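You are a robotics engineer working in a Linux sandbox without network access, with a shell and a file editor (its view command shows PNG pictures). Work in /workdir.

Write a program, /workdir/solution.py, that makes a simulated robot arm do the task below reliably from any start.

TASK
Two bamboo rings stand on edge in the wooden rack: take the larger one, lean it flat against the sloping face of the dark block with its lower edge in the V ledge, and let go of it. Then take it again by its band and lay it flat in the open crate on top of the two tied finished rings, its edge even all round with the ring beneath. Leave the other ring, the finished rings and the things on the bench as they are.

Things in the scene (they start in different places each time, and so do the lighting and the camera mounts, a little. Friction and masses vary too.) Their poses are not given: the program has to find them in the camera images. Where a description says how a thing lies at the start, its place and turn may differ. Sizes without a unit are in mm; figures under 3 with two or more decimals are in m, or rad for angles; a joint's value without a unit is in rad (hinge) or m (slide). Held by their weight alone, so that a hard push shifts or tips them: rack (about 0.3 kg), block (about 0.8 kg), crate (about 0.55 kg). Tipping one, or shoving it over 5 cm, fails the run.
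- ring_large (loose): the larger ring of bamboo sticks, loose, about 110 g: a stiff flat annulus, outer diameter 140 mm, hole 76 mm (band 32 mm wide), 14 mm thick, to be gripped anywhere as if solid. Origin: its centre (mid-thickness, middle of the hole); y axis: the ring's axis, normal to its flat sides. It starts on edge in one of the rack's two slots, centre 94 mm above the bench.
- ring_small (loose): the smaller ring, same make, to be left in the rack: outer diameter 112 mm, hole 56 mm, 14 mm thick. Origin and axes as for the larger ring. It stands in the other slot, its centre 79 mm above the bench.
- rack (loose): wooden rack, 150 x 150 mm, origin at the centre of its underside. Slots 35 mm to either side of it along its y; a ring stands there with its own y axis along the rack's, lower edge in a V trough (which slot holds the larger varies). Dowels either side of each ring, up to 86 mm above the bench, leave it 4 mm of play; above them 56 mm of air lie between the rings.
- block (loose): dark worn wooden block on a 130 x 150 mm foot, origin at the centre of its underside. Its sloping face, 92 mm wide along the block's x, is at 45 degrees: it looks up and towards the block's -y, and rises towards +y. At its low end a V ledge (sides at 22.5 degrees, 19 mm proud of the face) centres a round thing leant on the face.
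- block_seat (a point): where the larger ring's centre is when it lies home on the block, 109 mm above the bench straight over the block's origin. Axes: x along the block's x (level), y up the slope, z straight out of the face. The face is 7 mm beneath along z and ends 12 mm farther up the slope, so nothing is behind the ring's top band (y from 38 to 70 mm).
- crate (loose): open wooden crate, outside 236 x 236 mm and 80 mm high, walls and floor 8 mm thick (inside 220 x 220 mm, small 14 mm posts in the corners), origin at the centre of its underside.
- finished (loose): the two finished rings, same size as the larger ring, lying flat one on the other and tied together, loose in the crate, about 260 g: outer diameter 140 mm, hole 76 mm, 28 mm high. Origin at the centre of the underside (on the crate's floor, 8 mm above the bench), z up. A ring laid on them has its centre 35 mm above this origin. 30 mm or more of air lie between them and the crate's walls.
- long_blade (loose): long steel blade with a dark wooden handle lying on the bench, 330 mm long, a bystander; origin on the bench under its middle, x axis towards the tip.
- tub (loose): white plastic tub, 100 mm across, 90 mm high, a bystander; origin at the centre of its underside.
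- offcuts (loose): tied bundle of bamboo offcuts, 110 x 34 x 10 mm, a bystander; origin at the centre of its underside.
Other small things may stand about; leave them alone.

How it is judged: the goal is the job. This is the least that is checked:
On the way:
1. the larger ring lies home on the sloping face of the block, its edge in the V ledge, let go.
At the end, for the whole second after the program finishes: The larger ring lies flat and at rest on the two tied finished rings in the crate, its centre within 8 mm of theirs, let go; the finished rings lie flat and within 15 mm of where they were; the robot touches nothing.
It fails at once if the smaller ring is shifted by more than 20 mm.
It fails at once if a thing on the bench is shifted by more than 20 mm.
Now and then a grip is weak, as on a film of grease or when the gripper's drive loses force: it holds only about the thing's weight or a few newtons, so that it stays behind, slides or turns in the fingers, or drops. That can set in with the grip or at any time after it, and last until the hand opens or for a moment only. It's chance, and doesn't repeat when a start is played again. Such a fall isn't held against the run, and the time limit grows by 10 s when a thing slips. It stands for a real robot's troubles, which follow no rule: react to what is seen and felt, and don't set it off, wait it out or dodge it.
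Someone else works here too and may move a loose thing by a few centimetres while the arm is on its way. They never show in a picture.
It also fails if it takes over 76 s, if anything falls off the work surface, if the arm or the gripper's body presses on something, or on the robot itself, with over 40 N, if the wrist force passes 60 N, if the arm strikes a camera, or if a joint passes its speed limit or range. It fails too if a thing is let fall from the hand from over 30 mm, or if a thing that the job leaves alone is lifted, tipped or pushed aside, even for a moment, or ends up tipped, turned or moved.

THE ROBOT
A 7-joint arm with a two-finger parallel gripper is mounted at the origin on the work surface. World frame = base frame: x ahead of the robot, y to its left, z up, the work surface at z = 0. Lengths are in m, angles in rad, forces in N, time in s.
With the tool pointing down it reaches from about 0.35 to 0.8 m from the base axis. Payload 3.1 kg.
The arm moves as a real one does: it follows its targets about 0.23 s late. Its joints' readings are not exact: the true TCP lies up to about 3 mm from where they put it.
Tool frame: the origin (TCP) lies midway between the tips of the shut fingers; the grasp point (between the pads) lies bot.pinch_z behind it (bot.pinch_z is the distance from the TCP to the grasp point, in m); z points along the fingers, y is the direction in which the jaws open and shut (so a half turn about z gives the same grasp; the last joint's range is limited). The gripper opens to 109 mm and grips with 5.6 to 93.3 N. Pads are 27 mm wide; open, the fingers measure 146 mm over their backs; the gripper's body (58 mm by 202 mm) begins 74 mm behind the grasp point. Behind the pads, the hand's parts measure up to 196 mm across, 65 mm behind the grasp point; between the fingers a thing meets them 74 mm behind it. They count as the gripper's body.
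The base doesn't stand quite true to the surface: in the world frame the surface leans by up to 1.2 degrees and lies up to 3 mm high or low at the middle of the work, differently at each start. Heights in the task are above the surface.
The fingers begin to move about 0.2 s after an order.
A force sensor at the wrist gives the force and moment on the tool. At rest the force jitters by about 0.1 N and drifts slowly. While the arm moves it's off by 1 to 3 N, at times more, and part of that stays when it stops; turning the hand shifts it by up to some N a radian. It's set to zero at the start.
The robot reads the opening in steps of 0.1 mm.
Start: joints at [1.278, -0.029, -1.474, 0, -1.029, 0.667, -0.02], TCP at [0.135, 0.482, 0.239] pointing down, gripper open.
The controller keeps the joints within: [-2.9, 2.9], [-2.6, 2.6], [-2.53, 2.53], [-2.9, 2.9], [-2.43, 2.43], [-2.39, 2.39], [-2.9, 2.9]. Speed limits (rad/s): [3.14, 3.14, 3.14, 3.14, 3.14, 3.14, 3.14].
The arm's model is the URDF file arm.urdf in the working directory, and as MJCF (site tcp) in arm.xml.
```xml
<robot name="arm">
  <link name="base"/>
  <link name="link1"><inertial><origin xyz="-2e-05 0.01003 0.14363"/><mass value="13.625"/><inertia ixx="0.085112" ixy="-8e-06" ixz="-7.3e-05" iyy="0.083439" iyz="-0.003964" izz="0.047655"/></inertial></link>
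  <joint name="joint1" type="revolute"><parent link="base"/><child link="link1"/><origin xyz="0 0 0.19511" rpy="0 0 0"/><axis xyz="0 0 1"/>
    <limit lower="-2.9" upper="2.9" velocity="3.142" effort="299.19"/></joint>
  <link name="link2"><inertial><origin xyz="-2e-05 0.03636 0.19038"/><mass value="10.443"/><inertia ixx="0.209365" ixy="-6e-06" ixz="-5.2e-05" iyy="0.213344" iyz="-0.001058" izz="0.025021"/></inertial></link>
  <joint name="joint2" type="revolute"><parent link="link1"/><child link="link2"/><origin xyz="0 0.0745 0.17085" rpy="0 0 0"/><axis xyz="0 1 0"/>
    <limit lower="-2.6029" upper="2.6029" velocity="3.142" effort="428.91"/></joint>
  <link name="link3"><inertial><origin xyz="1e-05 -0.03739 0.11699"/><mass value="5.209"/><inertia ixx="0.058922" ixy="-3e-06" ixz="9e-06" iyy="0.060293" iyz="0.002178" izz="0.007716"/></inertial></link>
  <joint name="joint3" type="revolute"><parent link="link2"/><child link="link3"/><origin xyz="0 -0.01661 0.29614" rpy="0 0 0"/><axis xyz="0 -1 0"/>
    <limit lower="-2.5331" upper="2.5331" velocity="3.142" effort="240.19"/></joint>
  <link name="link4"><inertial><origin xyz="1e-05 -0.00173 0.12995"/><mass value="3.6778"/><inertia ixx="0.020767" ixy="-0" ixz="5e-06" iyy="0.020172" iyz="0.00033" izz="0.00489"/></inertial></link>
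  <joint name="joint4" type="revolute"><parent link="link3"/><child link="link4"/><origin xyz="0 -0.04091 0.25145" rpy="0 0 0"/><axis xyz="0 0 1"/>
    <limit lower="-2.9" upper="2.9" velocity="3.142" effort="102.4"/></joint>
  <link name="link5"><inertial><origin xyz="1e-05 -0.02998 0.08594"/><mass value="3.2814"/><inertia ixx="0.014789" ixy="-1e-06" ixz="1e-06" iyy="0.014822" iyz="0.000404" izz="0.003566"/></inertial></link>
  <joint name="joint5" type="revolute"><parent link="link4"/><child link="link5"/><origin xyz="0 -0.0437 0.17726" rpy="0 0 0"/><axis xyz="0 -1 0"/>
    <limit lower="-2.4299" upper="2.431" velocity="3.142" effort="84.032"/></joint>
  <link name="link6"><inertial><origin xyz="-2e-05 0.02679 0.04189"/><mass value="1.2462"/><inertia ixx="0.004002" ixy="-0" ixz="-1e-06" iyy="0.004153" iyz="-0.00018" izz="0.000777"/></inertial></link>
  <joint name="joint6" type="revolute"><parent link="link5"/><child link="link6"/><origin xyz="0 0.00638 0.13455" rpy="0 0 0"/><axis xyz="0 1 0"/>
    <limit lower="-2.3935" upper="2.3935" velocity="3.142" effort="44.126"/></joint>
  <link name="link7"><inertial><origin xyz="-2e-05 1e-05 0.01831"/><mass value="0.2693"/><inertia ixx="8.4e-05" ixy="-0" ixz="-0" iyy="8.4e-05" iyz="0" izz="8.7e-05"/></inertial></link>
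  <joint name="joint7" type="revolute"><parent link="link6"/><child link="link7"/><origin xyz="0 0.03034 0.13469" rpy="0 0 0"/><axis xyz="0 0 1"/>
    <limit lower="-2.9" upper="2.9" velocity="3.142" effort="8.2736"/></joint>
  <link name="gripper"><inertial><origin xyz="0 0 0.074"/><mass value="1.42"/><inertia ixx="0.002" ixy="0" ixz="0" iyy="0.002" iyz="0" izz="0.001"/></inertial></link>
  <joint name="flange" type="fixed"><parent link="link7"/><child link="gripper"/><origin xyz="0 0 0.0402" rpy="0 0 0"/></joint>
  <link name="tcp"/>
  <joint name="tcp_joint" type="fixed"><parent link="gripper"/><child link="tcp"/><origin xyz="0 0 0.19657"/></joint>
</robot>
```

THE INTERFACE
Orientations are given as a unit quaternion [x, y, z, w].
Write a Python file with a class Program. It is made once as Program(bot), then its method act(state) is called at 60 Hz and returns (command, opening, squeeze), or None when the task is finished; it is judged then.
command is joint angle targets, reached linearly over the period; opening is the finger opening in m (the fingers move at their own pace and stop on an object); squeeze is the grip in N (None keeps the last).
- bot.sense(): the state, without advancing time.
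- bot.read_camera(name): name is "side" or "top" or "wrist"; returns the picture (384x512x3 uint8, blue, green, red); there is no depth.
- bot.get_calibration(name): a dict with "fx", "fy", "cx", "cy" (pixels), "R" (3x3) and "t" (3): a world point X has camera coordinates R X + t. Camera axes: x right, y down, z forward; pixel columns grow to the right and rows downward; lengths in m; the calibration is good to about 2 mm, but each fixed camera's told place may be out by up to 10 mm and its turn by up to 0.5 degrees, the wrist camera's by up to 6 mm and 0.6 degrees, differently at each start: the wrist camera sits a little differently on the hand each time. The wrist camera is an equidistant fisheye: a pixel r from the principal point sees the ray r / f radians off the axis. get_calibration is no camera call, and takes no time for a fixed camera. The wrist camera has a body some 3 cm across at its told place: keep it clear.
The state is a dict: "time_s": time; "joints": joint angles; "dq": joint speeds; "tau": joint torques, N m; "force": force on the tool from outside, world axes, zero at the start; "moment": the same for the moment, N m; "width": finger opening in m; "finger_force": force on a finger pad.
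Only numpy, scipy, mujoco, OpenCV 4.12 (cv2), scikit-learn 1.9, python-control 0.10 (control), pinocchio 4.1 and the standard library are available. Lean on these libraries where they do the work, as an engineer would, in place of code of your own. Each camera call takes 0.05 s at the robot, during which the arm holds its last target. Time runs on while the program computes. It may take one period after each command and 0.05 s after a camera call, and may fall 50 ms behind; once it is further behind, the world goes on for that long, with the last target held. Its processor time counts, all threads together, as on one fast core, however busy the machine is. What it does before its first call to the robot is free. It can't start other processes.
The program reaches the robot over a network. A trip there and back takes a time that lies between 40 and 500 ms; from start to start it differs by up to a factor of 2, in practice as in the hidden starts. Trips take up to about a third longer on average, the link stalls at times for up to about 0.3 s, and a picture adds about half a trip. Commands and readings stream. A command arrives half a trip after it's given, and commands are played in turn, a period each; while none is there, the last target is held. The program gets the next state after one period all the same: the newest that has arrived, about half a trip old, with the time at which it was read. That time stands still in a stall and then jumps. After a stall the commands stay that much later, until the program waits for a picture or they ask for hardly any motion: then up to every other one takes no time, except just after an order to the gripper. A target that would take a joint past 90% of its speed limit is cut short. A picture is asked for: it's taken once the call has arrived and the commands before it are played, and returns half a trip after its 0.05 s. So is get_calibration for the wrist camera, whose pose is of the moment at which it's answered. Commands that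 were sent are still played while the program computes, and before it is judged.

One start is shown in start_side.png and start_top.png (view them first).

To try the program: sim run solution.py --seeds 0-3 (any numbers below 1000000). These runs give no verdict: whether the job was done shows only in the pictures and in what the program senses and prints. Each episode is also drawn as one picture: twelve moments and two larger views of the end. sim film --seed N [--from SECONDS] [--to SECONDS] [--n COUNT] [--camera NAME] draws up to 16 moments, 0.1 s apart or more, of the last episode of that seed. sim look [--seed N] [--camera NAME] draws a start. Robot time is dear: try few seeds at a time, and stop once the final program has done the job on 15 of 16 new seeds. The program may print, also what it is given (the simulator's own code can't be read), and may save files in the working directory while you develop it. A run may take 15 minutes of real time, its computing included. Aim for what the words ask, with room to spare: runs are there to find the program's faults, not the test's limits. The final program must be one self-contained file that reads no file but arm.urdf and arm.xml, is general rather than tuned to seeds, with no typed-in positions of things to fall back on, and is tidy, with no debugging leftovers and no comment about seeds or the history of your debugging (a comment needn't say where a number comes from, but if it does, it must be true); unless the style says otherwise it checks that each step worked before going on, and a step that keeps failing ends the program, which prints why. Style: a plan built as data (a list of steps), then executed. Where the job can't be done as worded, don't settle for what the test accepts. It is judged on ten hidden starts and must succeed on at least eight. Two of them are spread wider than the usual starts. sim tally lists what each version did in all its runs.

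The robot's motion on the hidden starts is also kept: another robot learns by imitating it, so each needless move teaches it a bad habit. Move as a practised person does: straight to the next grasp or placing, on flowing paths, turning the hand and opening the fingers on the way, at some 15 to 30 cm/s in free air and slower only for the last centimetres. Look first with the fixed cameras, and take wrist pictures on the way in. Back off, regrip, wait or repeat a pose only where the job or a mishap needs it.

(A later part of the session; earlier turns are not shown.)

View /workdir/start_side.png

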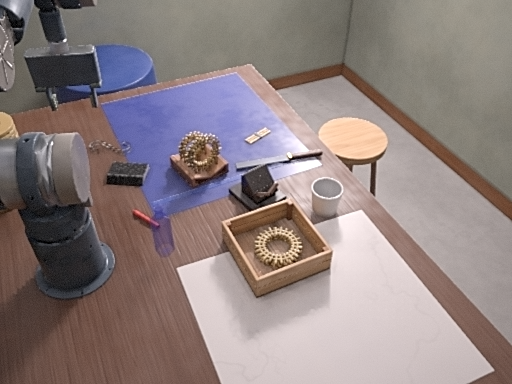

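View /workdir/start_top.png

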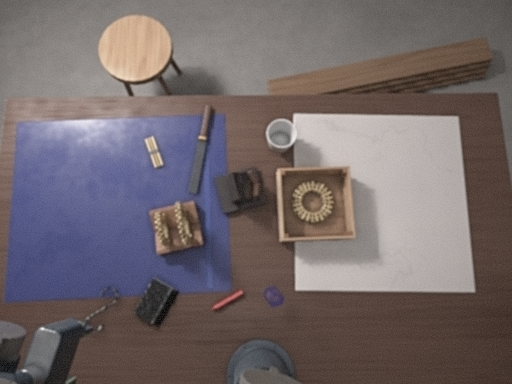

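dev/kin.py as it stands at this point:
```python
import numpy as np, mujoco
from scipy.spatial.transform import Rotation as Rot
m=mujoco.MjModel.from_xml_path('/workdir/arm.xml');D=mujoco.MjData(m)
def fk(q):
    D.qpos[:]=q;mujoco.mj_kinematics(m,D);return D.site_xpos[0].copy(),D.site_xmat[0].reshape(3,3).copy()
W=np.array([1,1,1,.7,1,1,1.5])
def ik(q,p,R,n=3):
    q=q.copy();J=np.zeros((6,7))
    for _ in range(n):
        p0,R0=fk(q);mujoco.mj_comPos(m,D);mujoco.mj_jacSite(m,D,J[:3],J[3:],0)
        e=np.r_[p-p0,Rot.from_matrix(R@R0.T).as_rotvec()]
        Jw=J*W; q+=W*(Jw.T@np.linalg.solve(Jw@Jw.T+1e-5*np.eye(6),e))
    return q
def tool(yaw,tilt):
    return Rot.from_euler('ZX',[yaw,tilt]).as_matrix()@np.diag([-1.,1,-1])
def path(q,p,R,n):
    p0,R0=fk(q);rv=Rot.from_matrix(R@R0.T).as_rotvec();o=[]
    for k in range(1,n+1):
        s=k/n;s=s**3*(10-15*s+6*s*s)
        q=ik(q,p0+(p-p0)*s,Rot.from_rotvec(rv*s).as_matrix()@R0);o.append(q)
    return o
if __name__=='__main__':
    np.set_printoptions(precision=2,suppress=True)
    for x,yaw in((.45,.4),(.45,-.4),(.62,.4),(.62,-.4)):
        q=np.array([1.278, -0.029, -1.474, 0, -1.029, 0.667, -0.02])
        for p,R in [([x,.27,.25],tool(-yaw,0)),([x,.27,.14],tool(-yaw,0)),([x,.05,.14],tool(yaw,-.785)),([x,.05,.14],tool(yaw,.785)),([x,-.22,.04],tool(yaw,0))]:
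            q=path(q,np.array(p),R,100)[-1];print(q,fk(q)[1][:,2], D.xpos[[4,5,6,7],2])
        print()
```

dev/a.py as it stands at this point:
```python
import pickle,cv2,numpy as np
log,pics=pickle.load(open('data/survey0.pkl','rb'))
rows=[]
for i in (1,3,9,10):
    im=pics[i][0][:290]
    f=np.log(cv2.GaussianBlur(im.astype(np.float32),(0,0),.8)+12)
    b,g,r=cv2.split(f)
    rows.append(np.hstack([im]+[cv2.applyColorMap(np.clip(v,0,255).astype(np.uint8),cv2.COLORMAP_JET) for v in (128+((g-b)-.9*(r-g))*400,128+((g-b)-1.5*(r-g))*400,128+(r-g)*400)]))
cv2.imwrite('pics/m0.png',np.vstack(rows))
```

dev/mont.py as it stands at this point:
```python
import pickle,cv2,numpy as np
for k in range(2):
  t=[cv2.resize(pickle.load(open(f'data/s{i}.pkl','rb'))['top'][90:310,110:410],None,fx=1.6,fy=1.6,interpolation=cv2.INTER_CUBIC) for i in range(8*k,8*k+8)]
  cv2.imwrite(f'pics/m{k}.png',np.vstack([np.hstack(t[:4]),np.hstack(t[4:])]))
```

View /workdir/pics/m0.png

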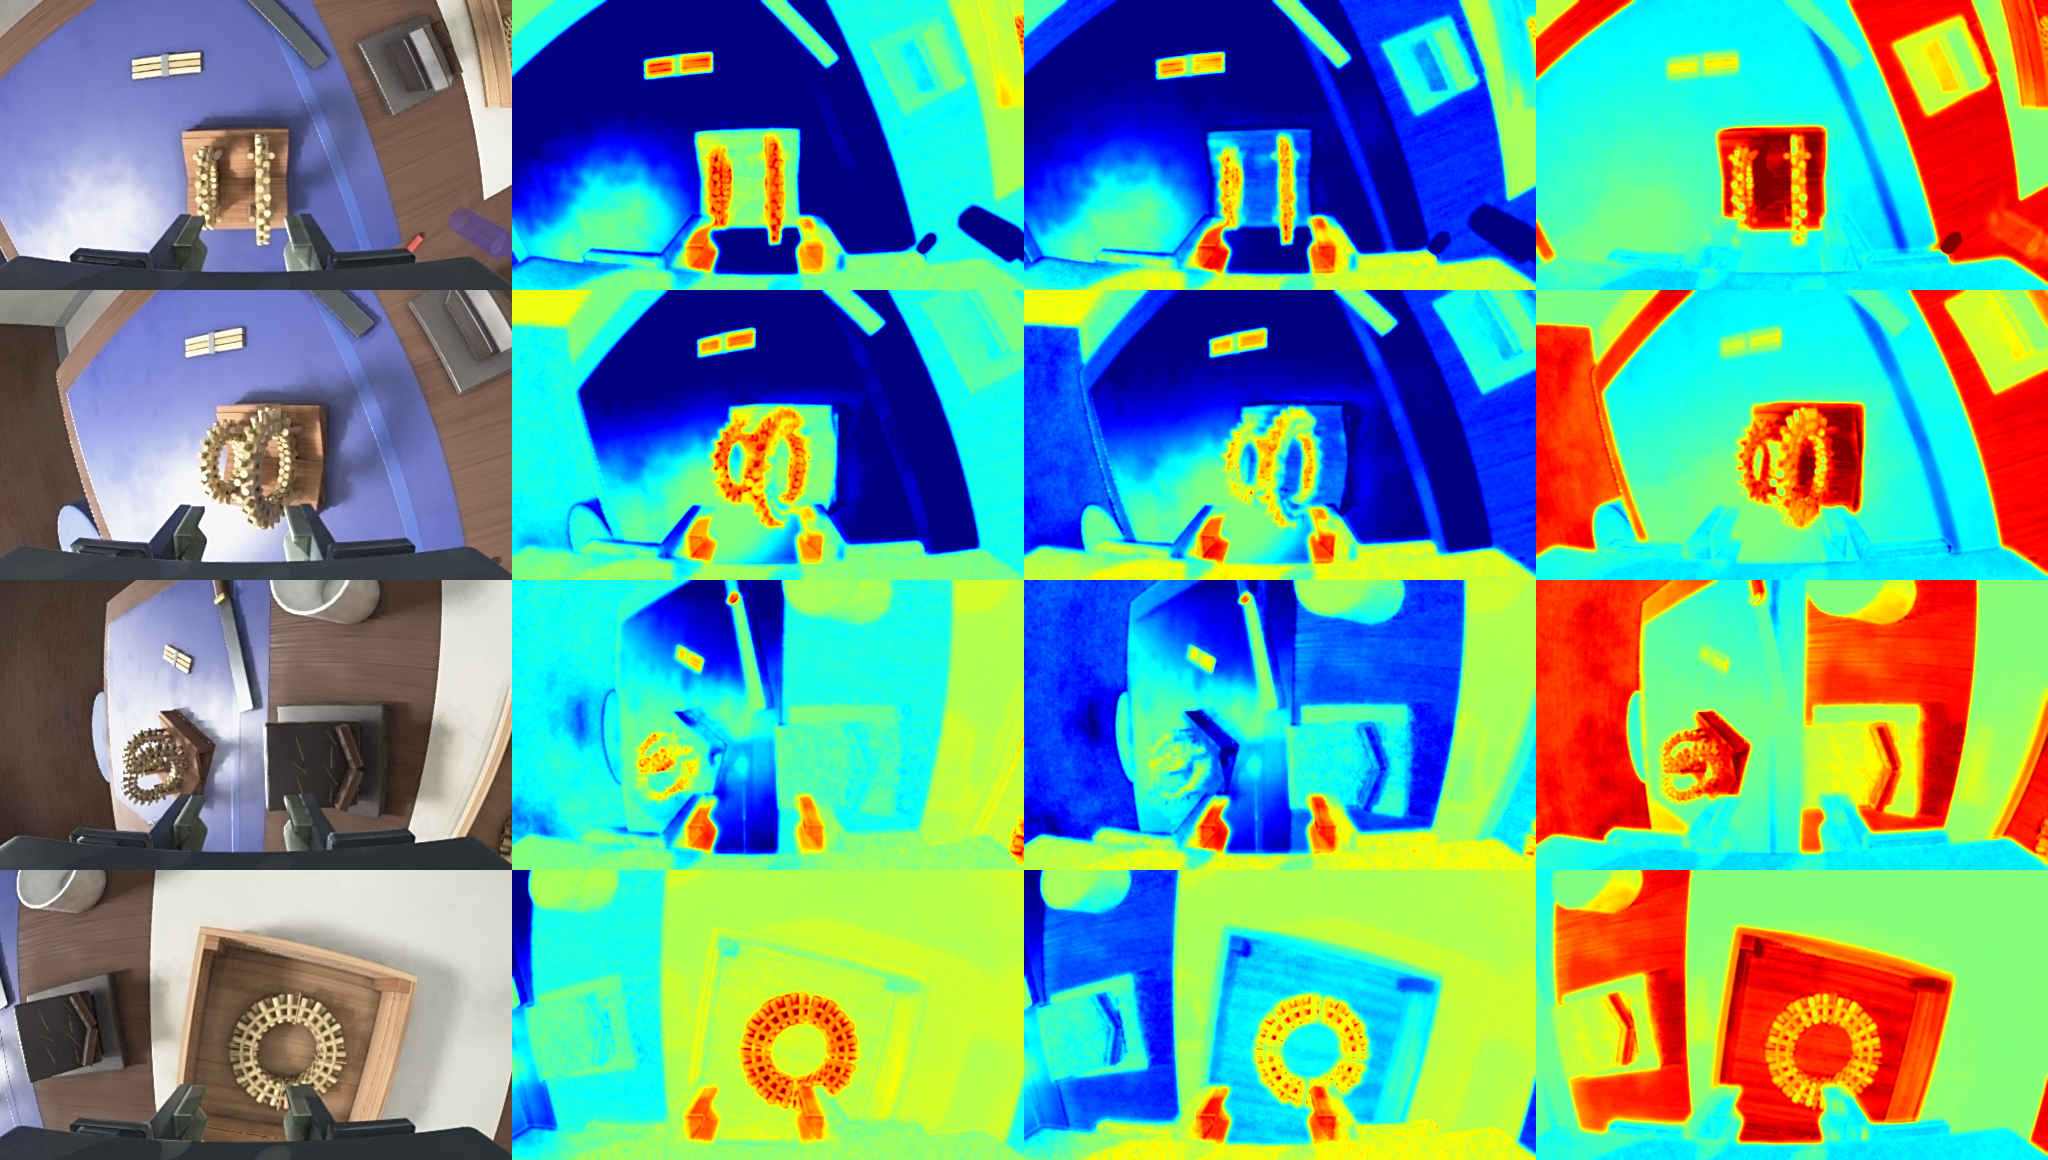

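```bash
cd /workdir; cat > dev/core.py <<'E'
import itertools
from dataclasses import dataclass

import cv2
import mujoco
import numpy as np
from scipy.spatial.transform import Rotation

cv2.setNumThreads(1)

MM = 1e-3
DT = 1 / 60
UP = np.array([0.0, 0.0, 1.0])


# ---------------------------------------------------------------- poses

def pose(p=(0, 0, 0), turn=(0, 0, 0)):
    """4x4 pose from a place and a rotation vector."""
    T = np.eye(4)
    T[:3, :3] = cv2.Rodrigues(np.array(turn, float))[0]
    T[:3, 3] = p
    return T


def standing(x):
    """Pose of a thing that stands on the bench: x, y, z, yaw."""
    return pose(x[:3], (0, 0, x[3]))


def shifted(T, offset):
    """T moved by an offset in world axes."""
    return pose(offset) @ T


def apply(T, points):
    return points @ T[:3, :3].T + T[:3, 3]


def unit(v):
    return v / np.maximum(np.linalg.norm(v, axis=-1, keepdims=True), 1e-12)


def rotvec(R):
    return Rotation.from_matrix(R).as_rotvec()


def yaw_of(T):
    return np.arctan2(T[1, 0], T[0, 0])


def wrap(angle, period=2 * np.pi):
    return (angle + period / 2) % period - period / 2


inv = np.linalg.inv


# ---------------------------------------------------------------- shapes

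def box(x, y, z, frame=np.eye(4)):
    """A box from its extents in mm along the axes of a frame: (pose, half sizes)."""
    ends = np.array([x, y, z]) * MM
    return frame @ pose(ends.mean(1)), np.ptp(ends, axis=1) / 2


class Boxes:
    """A rigid thing made of boxes. The edges of `drawn` are looked for in pictures."""
    bamboo = False

    def __init__(self, drawn, plain=(), step=8 * MM):
        frames, halves = zip(*drawn, *plain)
        self.to_box, self.half = inv(np.array(frames)), np.array(halves)
        rows = []
        for frame, half in drawn:
            for k, si, sj in itertools.product(range(3), (-1, 1), (-1, 1)):
                i, j = (k + 1) % 3, (k + 2) % 3
                along, a, b = frame[:3, k], si * frame[:3, i], sj * frame[:3, j]
                count = int(2 * half[k] / step)
                for s in (np.arange(count) + 0.5) / max(count, 1) * 2 - 1:
                    point = frame[:3, 3] + half[i] * a + half[j] * b + s * half[k] * along
                    rows.append((point, along, a, b))
        self.rows = np.array(rows).reshape(-1, 4, 3)

    def local(self, points):
        return points @ self.to_box[:, :3, :3].transpose(0, 2, 1) + self.to_box[:, None, :3, 3]

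    def outline(self, eye):
        """Edge points that face the eye: points, tangents, outward directions, weights."""
        point, along, a, b = self.rows.transpose(1, 0, 2)
        front = (((eye - point) * a).sum(1) > 0).astype(int) + (((eye - point) * b).sum(1) > 0)
        keep = front > 0
        return point[keep], along[keep], (a + b)[keep], np.where(front[keep] == 1, 1.0, 0.5)

    def hides(self, eye, points):
        start = self.local(eye[None])
        ray = self.local(points) - start + 1e-12
        a, b = (-self.half[:, None] - start) / ray, (self.half[:, None] - start) / ray
        enter, leave = np.minimum(a, b).max(2), np.maximum(a, b).min(2)
        return ((enter < leave) & (enter < 1) & (leave > 0)).any(0)

    def distance(self, points):
        beyond = np.abs(self.local(points)) - self.half[:, None]
        return (np.linalg.norm(np.maximum(beyond, 0), axis=2) + np.minimum(beyond.max(2), 0)).min(0)


class Ring:
    """A flat bamboo annulus about its z axis; diameters and thickness in mm."""
    bamboo = True

    def __init__(self, outer, hole, thickness):
        self.outer, self.inner, self.half = outer * MM / 2, hole * MM / 2, thickness * MM / 2
        rows = []
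        for radius, out in ((self.outer, 1), (self.inner, -1)):
            for angle in np.linspace(0, 2 * np.pi, int(radius / MM), endpoint=False):
                radial = np.array([np.cos(angle), np.sin(angle), 0])
                for side in (-1, 1):
                    rows.append((radius * radial + side * self.half * UP, np.cross(UP, radial),
                                 out * radial, side * UP))
        self.rows = np.array(rows)

    def outline(self, eye):
        """The silhouette: rim points, and the two ends that show when seen edge on."""
        point, along, a, b = self.rows.transpose(1, 0, 2)
        keep = (((eye - point) * a).sum(1) > 0) != (((eye - point) * b).sum(1) > 0)
        point, along, out = point[keep], along[keep], (a + b)[keep]
        reach = np.hypot(*eye[:2])
        if reach > 2 * max(self.outer, abs(eye[2])):
            angle = np.arctan2(eye[1], eye[0]) + np.repeat([-1, 1], 5) * np.arccos(self.outer / reach)
            radial = np.c_[np.cos(angle), np.sin(angle), np.zeros(10)]
            ends = self.outer * radial + np.outer(np.tile(np.linspace(-0.7, 0.7, 5), 2), self.half * UP)
            point, along, out = np.r_[point, ends], np.r_[along, np.tile(UP, (10, 1))], np.r_[out, radial]
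        return point, along, out, np.ones(len(point))

    def hides(self, eye, points):
        ray = points - eye + 1e-12
        a, b = (-self.half - eye[2]) / ray[:, 2], (self.half - eye[2]) / ray[:, 2]
        enter, leave = np.maximum(np.minimum(a, b), 0), np.minimum(np.maximum(a, b), 1)
        nearest = np.clip(-(ray[:, :2] @ eye[:2]) / (ray[:, :2] ** 2).sum(1), enter, leave)
        low, first, last = (np.linalg.norm(eye[:2] + s[:, None] * ray[:, :2], axis=1)
                            for s in (nearest, enter, leave))
        return (enter < leave) & (low < self.outer) & (np.maximum(first, last) > self.inner)

    def distance(self, points):
        radius = np.hypot(points[:, 0], points[:, 1])
        beyond = np.c_[np.maximum(radius - self.outer, self.inner - radius), np.abs(points[:, 2]) - self.half]
        return np.linalg.norm(np.maximum(beyond, 0), axis=1) + np.minimum(beyond.max(1), 0)


# ---------------------------------------------------------------- pictures

class View:
    """One picture with its camera, and the things known to stand in the way in it."""

    def __init__(self, picture, lens, camera, fisheye=False, screens=()):
        self.camera, self.fisheye, self.screens = camera, fisheye, list(screens)
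        self.focal, self.centre = np.array([lens["fx"], lens["fy"]]), np.array([lens["cx"], lens["cy"]])
        self.size = np.array(picture.shape[1::-1])
        b, g, r = cv2.split(cv2.log(cv2.GaussianBlur(picture.astype(np.float32), (0, 0), 0.7) + 12))
        self.light, self.red, self.yellow = (b + g + r) / 3, r - g, (g - b) - 0.9 * (r - g)
        self.colour = cv2.merge([0.4 * self.light, self.red, g - b])
        self.bamboo = np.clip(self.yellow, -0.05, 0.25)

    def project(self, points):
        c = (points - self.camera[:3, 3]) @ self.camera[:3, :3]
        if self.fisheye:
            off = np.hypot(c[..., :1], c[..., 1:2]) + 1e-12
            return c[..., :2] / off * np.arctan2(off, c[..., 2:]) * self.focal + self.centre
        return c[..., :2] / c[..., 2:] * self.focal + self.centre

    @staticmethod
    def sample(image, pixels):
        return cv2.remap(image, pixels.astype(np.float32), None, cv2.INTER_LINEAR,
                         borderMode=cv2.BORDER_REPLICATE)

    def steps(self, bamboo, pixel, normal, reach):
        """How strongly an edge shows (0..1) at each whole-pixel offset along the normals."""
        line = pixel[:, None] + np.arange(-reach - 1, reach + 2)[:, None] * normal[:, None]
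        aside = 1.5 * normal[:, None, ::-1] * (1, -1)
        value = sum(self.sample(self.bamboo if bamboo else self.colour, line + k * aside) for k in (-1, 0, 1)) / 3
        step = value[:, :-2] - value[:, 2:]
        power = np.maximum(step, 0) ** 2 if bamboo else (step ** 2).sum(2)
        return power / (power + 0.07 ** 2), power


def hidden(things, eye, points):
    mask = np.zeros(len(points), bool)
    for shape, T in things:
        back = inv(T)
        mask |= shape.hides(apply(back, eye), apply(back, points))
    return mask


class Outlines:
    """The visible outline of a model in some views, linearised in the model's parameters."""

    def __init__(self, views, model, x, others, reach):
        self.reach = reach
        things = model(x)
        nudged = [model(x + 1e-4 * e) for e in np.eye(len(x))]
        parts = [(np.zeros((0, len(x))), np.zeros(0), *np.zeros((2, 0, 2 * reach + 1)))]
        self.marks = []
        for view, (k, (shape, T)) in itertools.product(views, enumerate(things)):
            eye = view.camera[:3, 3]
            local, along, out, weight = shape.outline(apply(inv(T), eye))
            point, along, out = apply(T, local), along @ T[:3, :3].T, out @ T[:3, :3].T
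            pixel = view.project(point)
            across = unit(np.cross(along, eye - point))
            across *= np.sign((across * out).sum(1))[:, None]
            keep = ((pixel > 3) & (pixel < view.size - 4)).all(1)
            keep &= ~hidden([*things, *others], eye, point + 0.7 * MM * out + 0.3 * MM * across)
            for side in (-3 * MM, 3 * MM):
                keep &= ~hidden(view.screens, eye, point + side * across)
            if shape.bamboo:
                rings = [thing for thing in (*things, *others) if thing[0].bamboo]
                keep &= ~hidden(rings, eye, eye + 2 * (point + 2 * MM * across - eye))
            if not keep.any():
                continue
            local, point, pixel = local[keep], point[keep], pixel[keep]
            normal = unit(view.project(point + 1e-4 * along[keep]) - pixel)[:, ::-1] * (1, -1)
            normal *= np.sign(((view.project(point + 1e-4 * across[keep]) - pixel) * normal).sum(1))[:, None]
            moved = view.project(np.array([apply(n[k][1], local) for n in nudged]))
            parts.append((((moved - pixel) * normal).sum(2).T / 1e-4, weight[keep],
                          *view.steps(shape.bamboo, pixel, normal, reach)))
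            self.marks.append((view, pixel, normal, local))
        self.jacobian, self.weight, self.edge, self.power = (np.concatenate(p) for p in zip(*parts))

    def score(self, moves, slack=0):
        """Mean edge strength under the outline after each of the moves."""
        if not len(self.weight):
            return np.zeros(len(moves))
        edge = cv2.dilate(self.edge.astype(np.float32), np.ones((1, 2 * slack + 1)))
        edge = (edge - edge.mean(1, keepdims=True)) * self.weight[:, None]
        at = np.clip(np.rint(moves @ self.jacobian.T).astype(int) + self.reach, 0, 2 * self.reach)
        return edge[np.arange(len(edge)), at].sum(1) / (self.weight.sum() + 10)

    def settle(self, pull, sigma, widths):
        """The move that lays the outline on the nearest edges, against a Gaussian prior."""
        move, offsets = np.zeros(len(pull)), np.arange(-self.reach, self.reach + 1)
        for width in widths:
            near = np.exp(-0.5 * ((offsets - (self.jacobian @ move)[:, None]) / width) ** 2)
            vote = self.power * self.edge * near + 1e-12
            target = vote @ offsets / vote.sum(1)
            weighted = self.jacobian.T * (self.weight * (self.edge * near).max(1)) / (2 * width) ** 2
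            move = np.linalg.solve(weighted @ self.jacobian + np.diag(sigma ** -2.0),
                                   weighted @ target + pull / sigma ** 2)
        return move


def grid(*axes):
    """All moves within (range, step) on each axis; None leaves an axis alone."""
    ticks = [[0.0] if a is None else np.arange(-round(a[0] / a[1]), round(a[0] / a[1]) + 1) * a[1] for a in axes]
    return np.stack(np.meshgrid(*ticks, indexing="ij"), -1).reshape(-1, len(axes))


def fit(views, model, x, sigma, others=(), searches=(), widths=(2.5, 1.5, 1.2)):
    """Fit model(x) -> [(shape, pose)] to the views. Returns the parameters and a score (0..1).

    Each search is (moves, reach in pixels, slack in pixels); `sigma` holds the
    final refinement near the outcome of the searches."""
    x, sigma = np.array(x, float), np.array(sigma, float)
    for moves, reach, slack in searches:
        x = x + moves[Outlines(views, model, x, others, reach).score(moves, slack).argmax()]
    prior = x
    for width in widths:
        lines = Outlines(views, model, x, others, 10)
        move = lines.settle(prior - x, sigma, [width] * 6)
        x = x + move
    return x, lines.score(move[None], 1)[0]
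E
cat > dev/shapes0.py <<'E'
from core import *
SEAT=pose((0,0,.109),(np.pi/4,0,0))
BP=dict(fh=14,th=24,lo=-88,ll=48,lt=10,l0=-26,sw=40,sy0=-45,sy1=30,sh=62)
def block(fh,th,lo,ll,lt,l0,sw,sy0,sy1,sh):
    return Boxes([box((-65,65),(-75,75),(0,fh)),box((-46,46),(lo,12),(-7-th,-7),SEAT)]+
      [box(sorted((s*l0,s*(l0+ll))),(-70-lt,-70),(-7,12),SEAT@pose(turn=(0,0,s*np.pi/8))) for s in(-1,1)]+[box((-sw,sw),(sy0,sy1),(fh,sh))])
def draw(view,img,things,others=(),S=4,col=(0,255,0),o=None):
    L=Outlines([view],lambda x:things,np.zeros(1),others,3)
    if o is None:o=cv2.resize(img,None,fx=S,fy=S,interpolation=cv2.INTER_CUBIC)
    P=np.concatenate([m[1] for m in L.marks]) if L.marks else np.zeros((1,2))
    for p in P: cv2.circle(o,tuple(np.rint((p+.5)*S-.5).astype(int)),1,col,-1)
    return o,P.mean(0)
def crop(o,c,S=4,h=80):
    o=cv2.copyMakeBorder(o,h*S,h*S,h*S,h*S,cv2.BORDER_CONSTANT);x,y=(np.clip(c,0,[511,383])*S).astype(int);return o[y:y+2*h*S,x:x+2*h*S]
def tile(t,n):
    t=list(t)+[t[0]*0]*(-len(t)%n);return np.vstack([np.hstack(t[i:i+n]) for i in range(0,len(t),n)])
def cam(c):
    T=np.eye(4);T[:3,:3]=c['R'];T[:3,3]=c['t'];return inv(T)
E
cat > dev/a.py <<'E'
import pickle
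from shapes0 import *
from kin import fk
np.set_printoptions(precision=4,suppress=True)
log,pics=pickle.load(open('data/survey0.pkl','rb'))
# back-project hand corners on the plane x=-13.5 mm
def ray(c,px):
    v=(np.array(px)-[c['cx'],c['cy']])/c['fx'];a=np.linalg.norm(v);return np.r_[v/a*np.sin(a),np.cos(a)]
p,R=fk(pics[1][1]['joints']);T=np.eye(4);T[:3,:3]=R;T[:3,3]=p;M=inv(T)@cam(pics[1][2]);print(M)
for px in [(178,104),(125,106),(57,544),(120,542),(120,420),(82,420),(497,425),(563,422),(600,542),(530,544),(600,418)]:
    px=(px[0],px[1] if px[1]>200 else 425)
    d=M[:3,:3]@ray(pics[1][2],(160+px[0]/4-.375,110+px[1]/4-.375));s=(-.0135-M[0,3])/d[0];print(px,(M[:3,3]+s*d)*1e3)
for px in [(256,271),(100,266),(20,256),(470,257)]:
    d=M[:3,:3]@ray(pics[1][2],px);s=(-.029-M[0,3])/d[0];print(px,(M[:3,3]+s*d)*1e3)
t=[]
for i in (2,4,5,6,7,9):
    v=View(pics[i][0],pics[i][2],cam(pics[i][2]),True)
    B=block(**BP)
    x,s=fit([v],lambda x:[(B,standing(x))],[.568,-.012,0,.06],[.02,.02,.005,.1],searches=[(grid((.03,.003),(.03,.003),None,(.15,.05)),40,1)]);print(x,s)
    t.append(crop(*draw(v,pics[i][0],[(B,standing(x))])))
cv2.imwrite('pics/m0.png',tile(t,3))
E
python dev/a.py
```

View /workdir/pics/m0.png

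```text
[[-0.0001  0.9708  0.2397 -0.0704]
 [-1.     -0.0004  0.0014 -0.0095]
 [ 0.0014 -0.2397  0.9708 -0.1772]
 [ 0.      0.      0.      1.    ]]
(178, 425) [-13.5     21.111  -17.5429]
(125, 425) [-13.5     28.8981 -17.8622]
(57, 544) [-13.5     28.2008 -58.4237]
(120, 542) [-13.5     21.0439 -57.3153]
(120, 420) [-13.5     30.1187 -15.7188]
(82, 420) [-13.5     35.8496 -15.9927]
(497, 425) [-13.5    -24.6895 -17.0707]
(563, 422) [-13.5    -34.39   -15.9821]
(600, 542) [-13.5    -33.014  -56.8135]
(530, 544) [-13.5    -25.0366 -56.9915]
(600, 418) [-13.5    -40.1112 -14.3836]
(256, 271) [ -29.       -9.1334 -105.9783]
(100, 266) [ -29.       37.0213 -107.7672]
(20, 256) [ -29.       71.257  -108.4604]
(470, 257) [ -29.      -79.5922 -106.3928]
[ 0.561  -0.0134 -0.0005  0.1189] 0.23412291648389857
[ 0.5597 -0.0101  0.0047  0.1126] 0.24004257722249764
[ 0.5592 -0.0112  0.002   0.1124] 0.2221252259767645
[ 0.56   -0.0123  0.0079  0.1085] 0.25879831480865295
[ 0.5627 -0.0121  0.0041  0.1304] 0.2525981712351621
[ 0.5594 -0.0121 -0.0033  0.114 ] 0.2838850371587049
```

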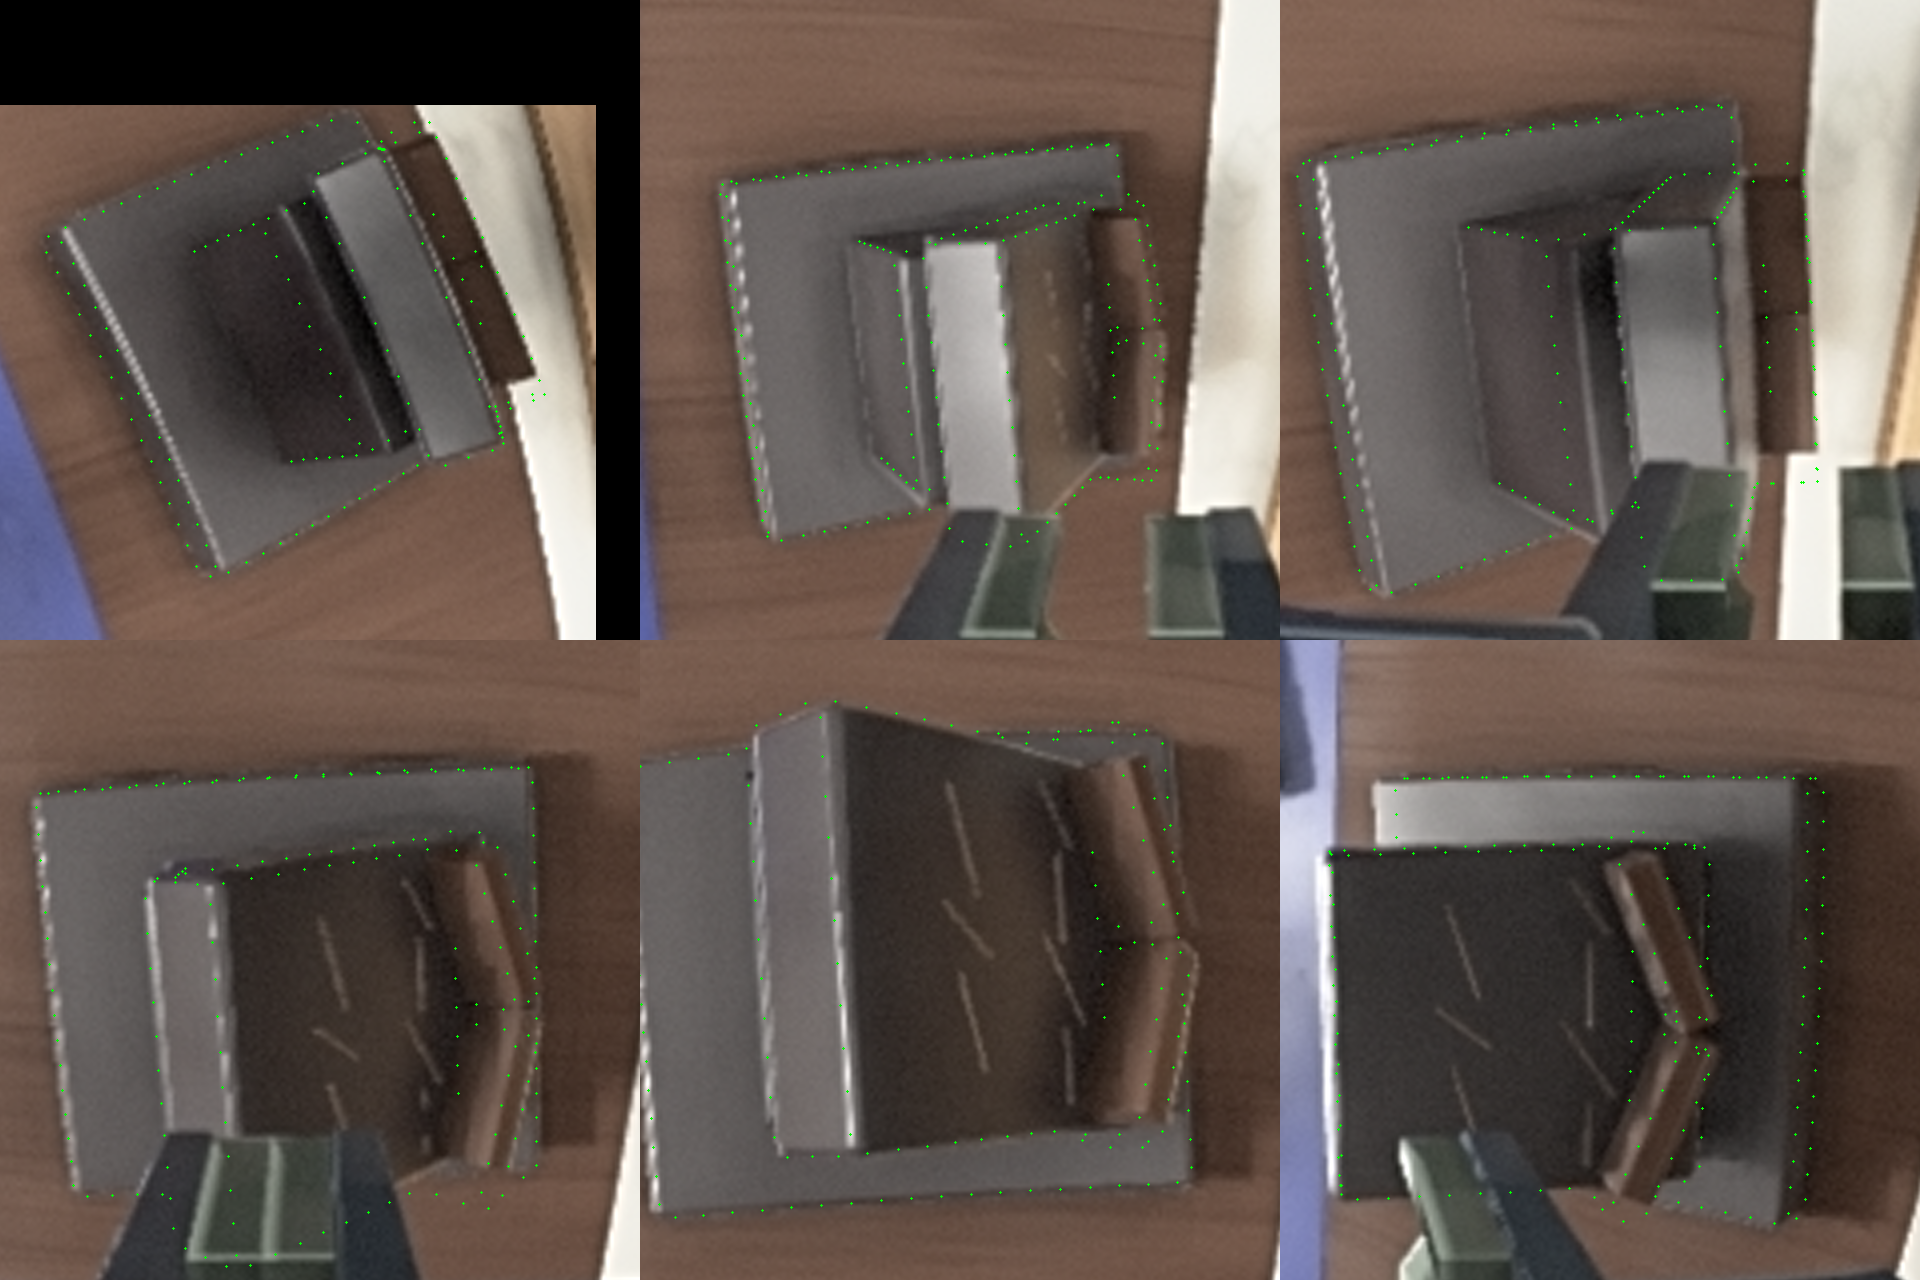

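```bash
cd /workdir; cat > dev/a.py <<'E'
import pickle,cv2,numpy as np,matplotlib.pyplot as plt
f,a=plt.subplots(3,2,figsize=(20,15))
for k,i in enumerate((0,5,9)):
    im=pickle.load(open(f'data/s{i}.pkl','rb'))['wrist'][...,::-1]
    for j,(x0,x1) in enumerate(((0,180),(320,500))):
        a[k,j].imshow(im,interpolation='bicubic');a[k,j].set_xlim(x0,x1);a[k,j].set_ylim(290,200)
plt.tight_layout();plt.savefig('pics/m0.png')
E
python dev/a.py
```

View /workdir/pics/m0.png

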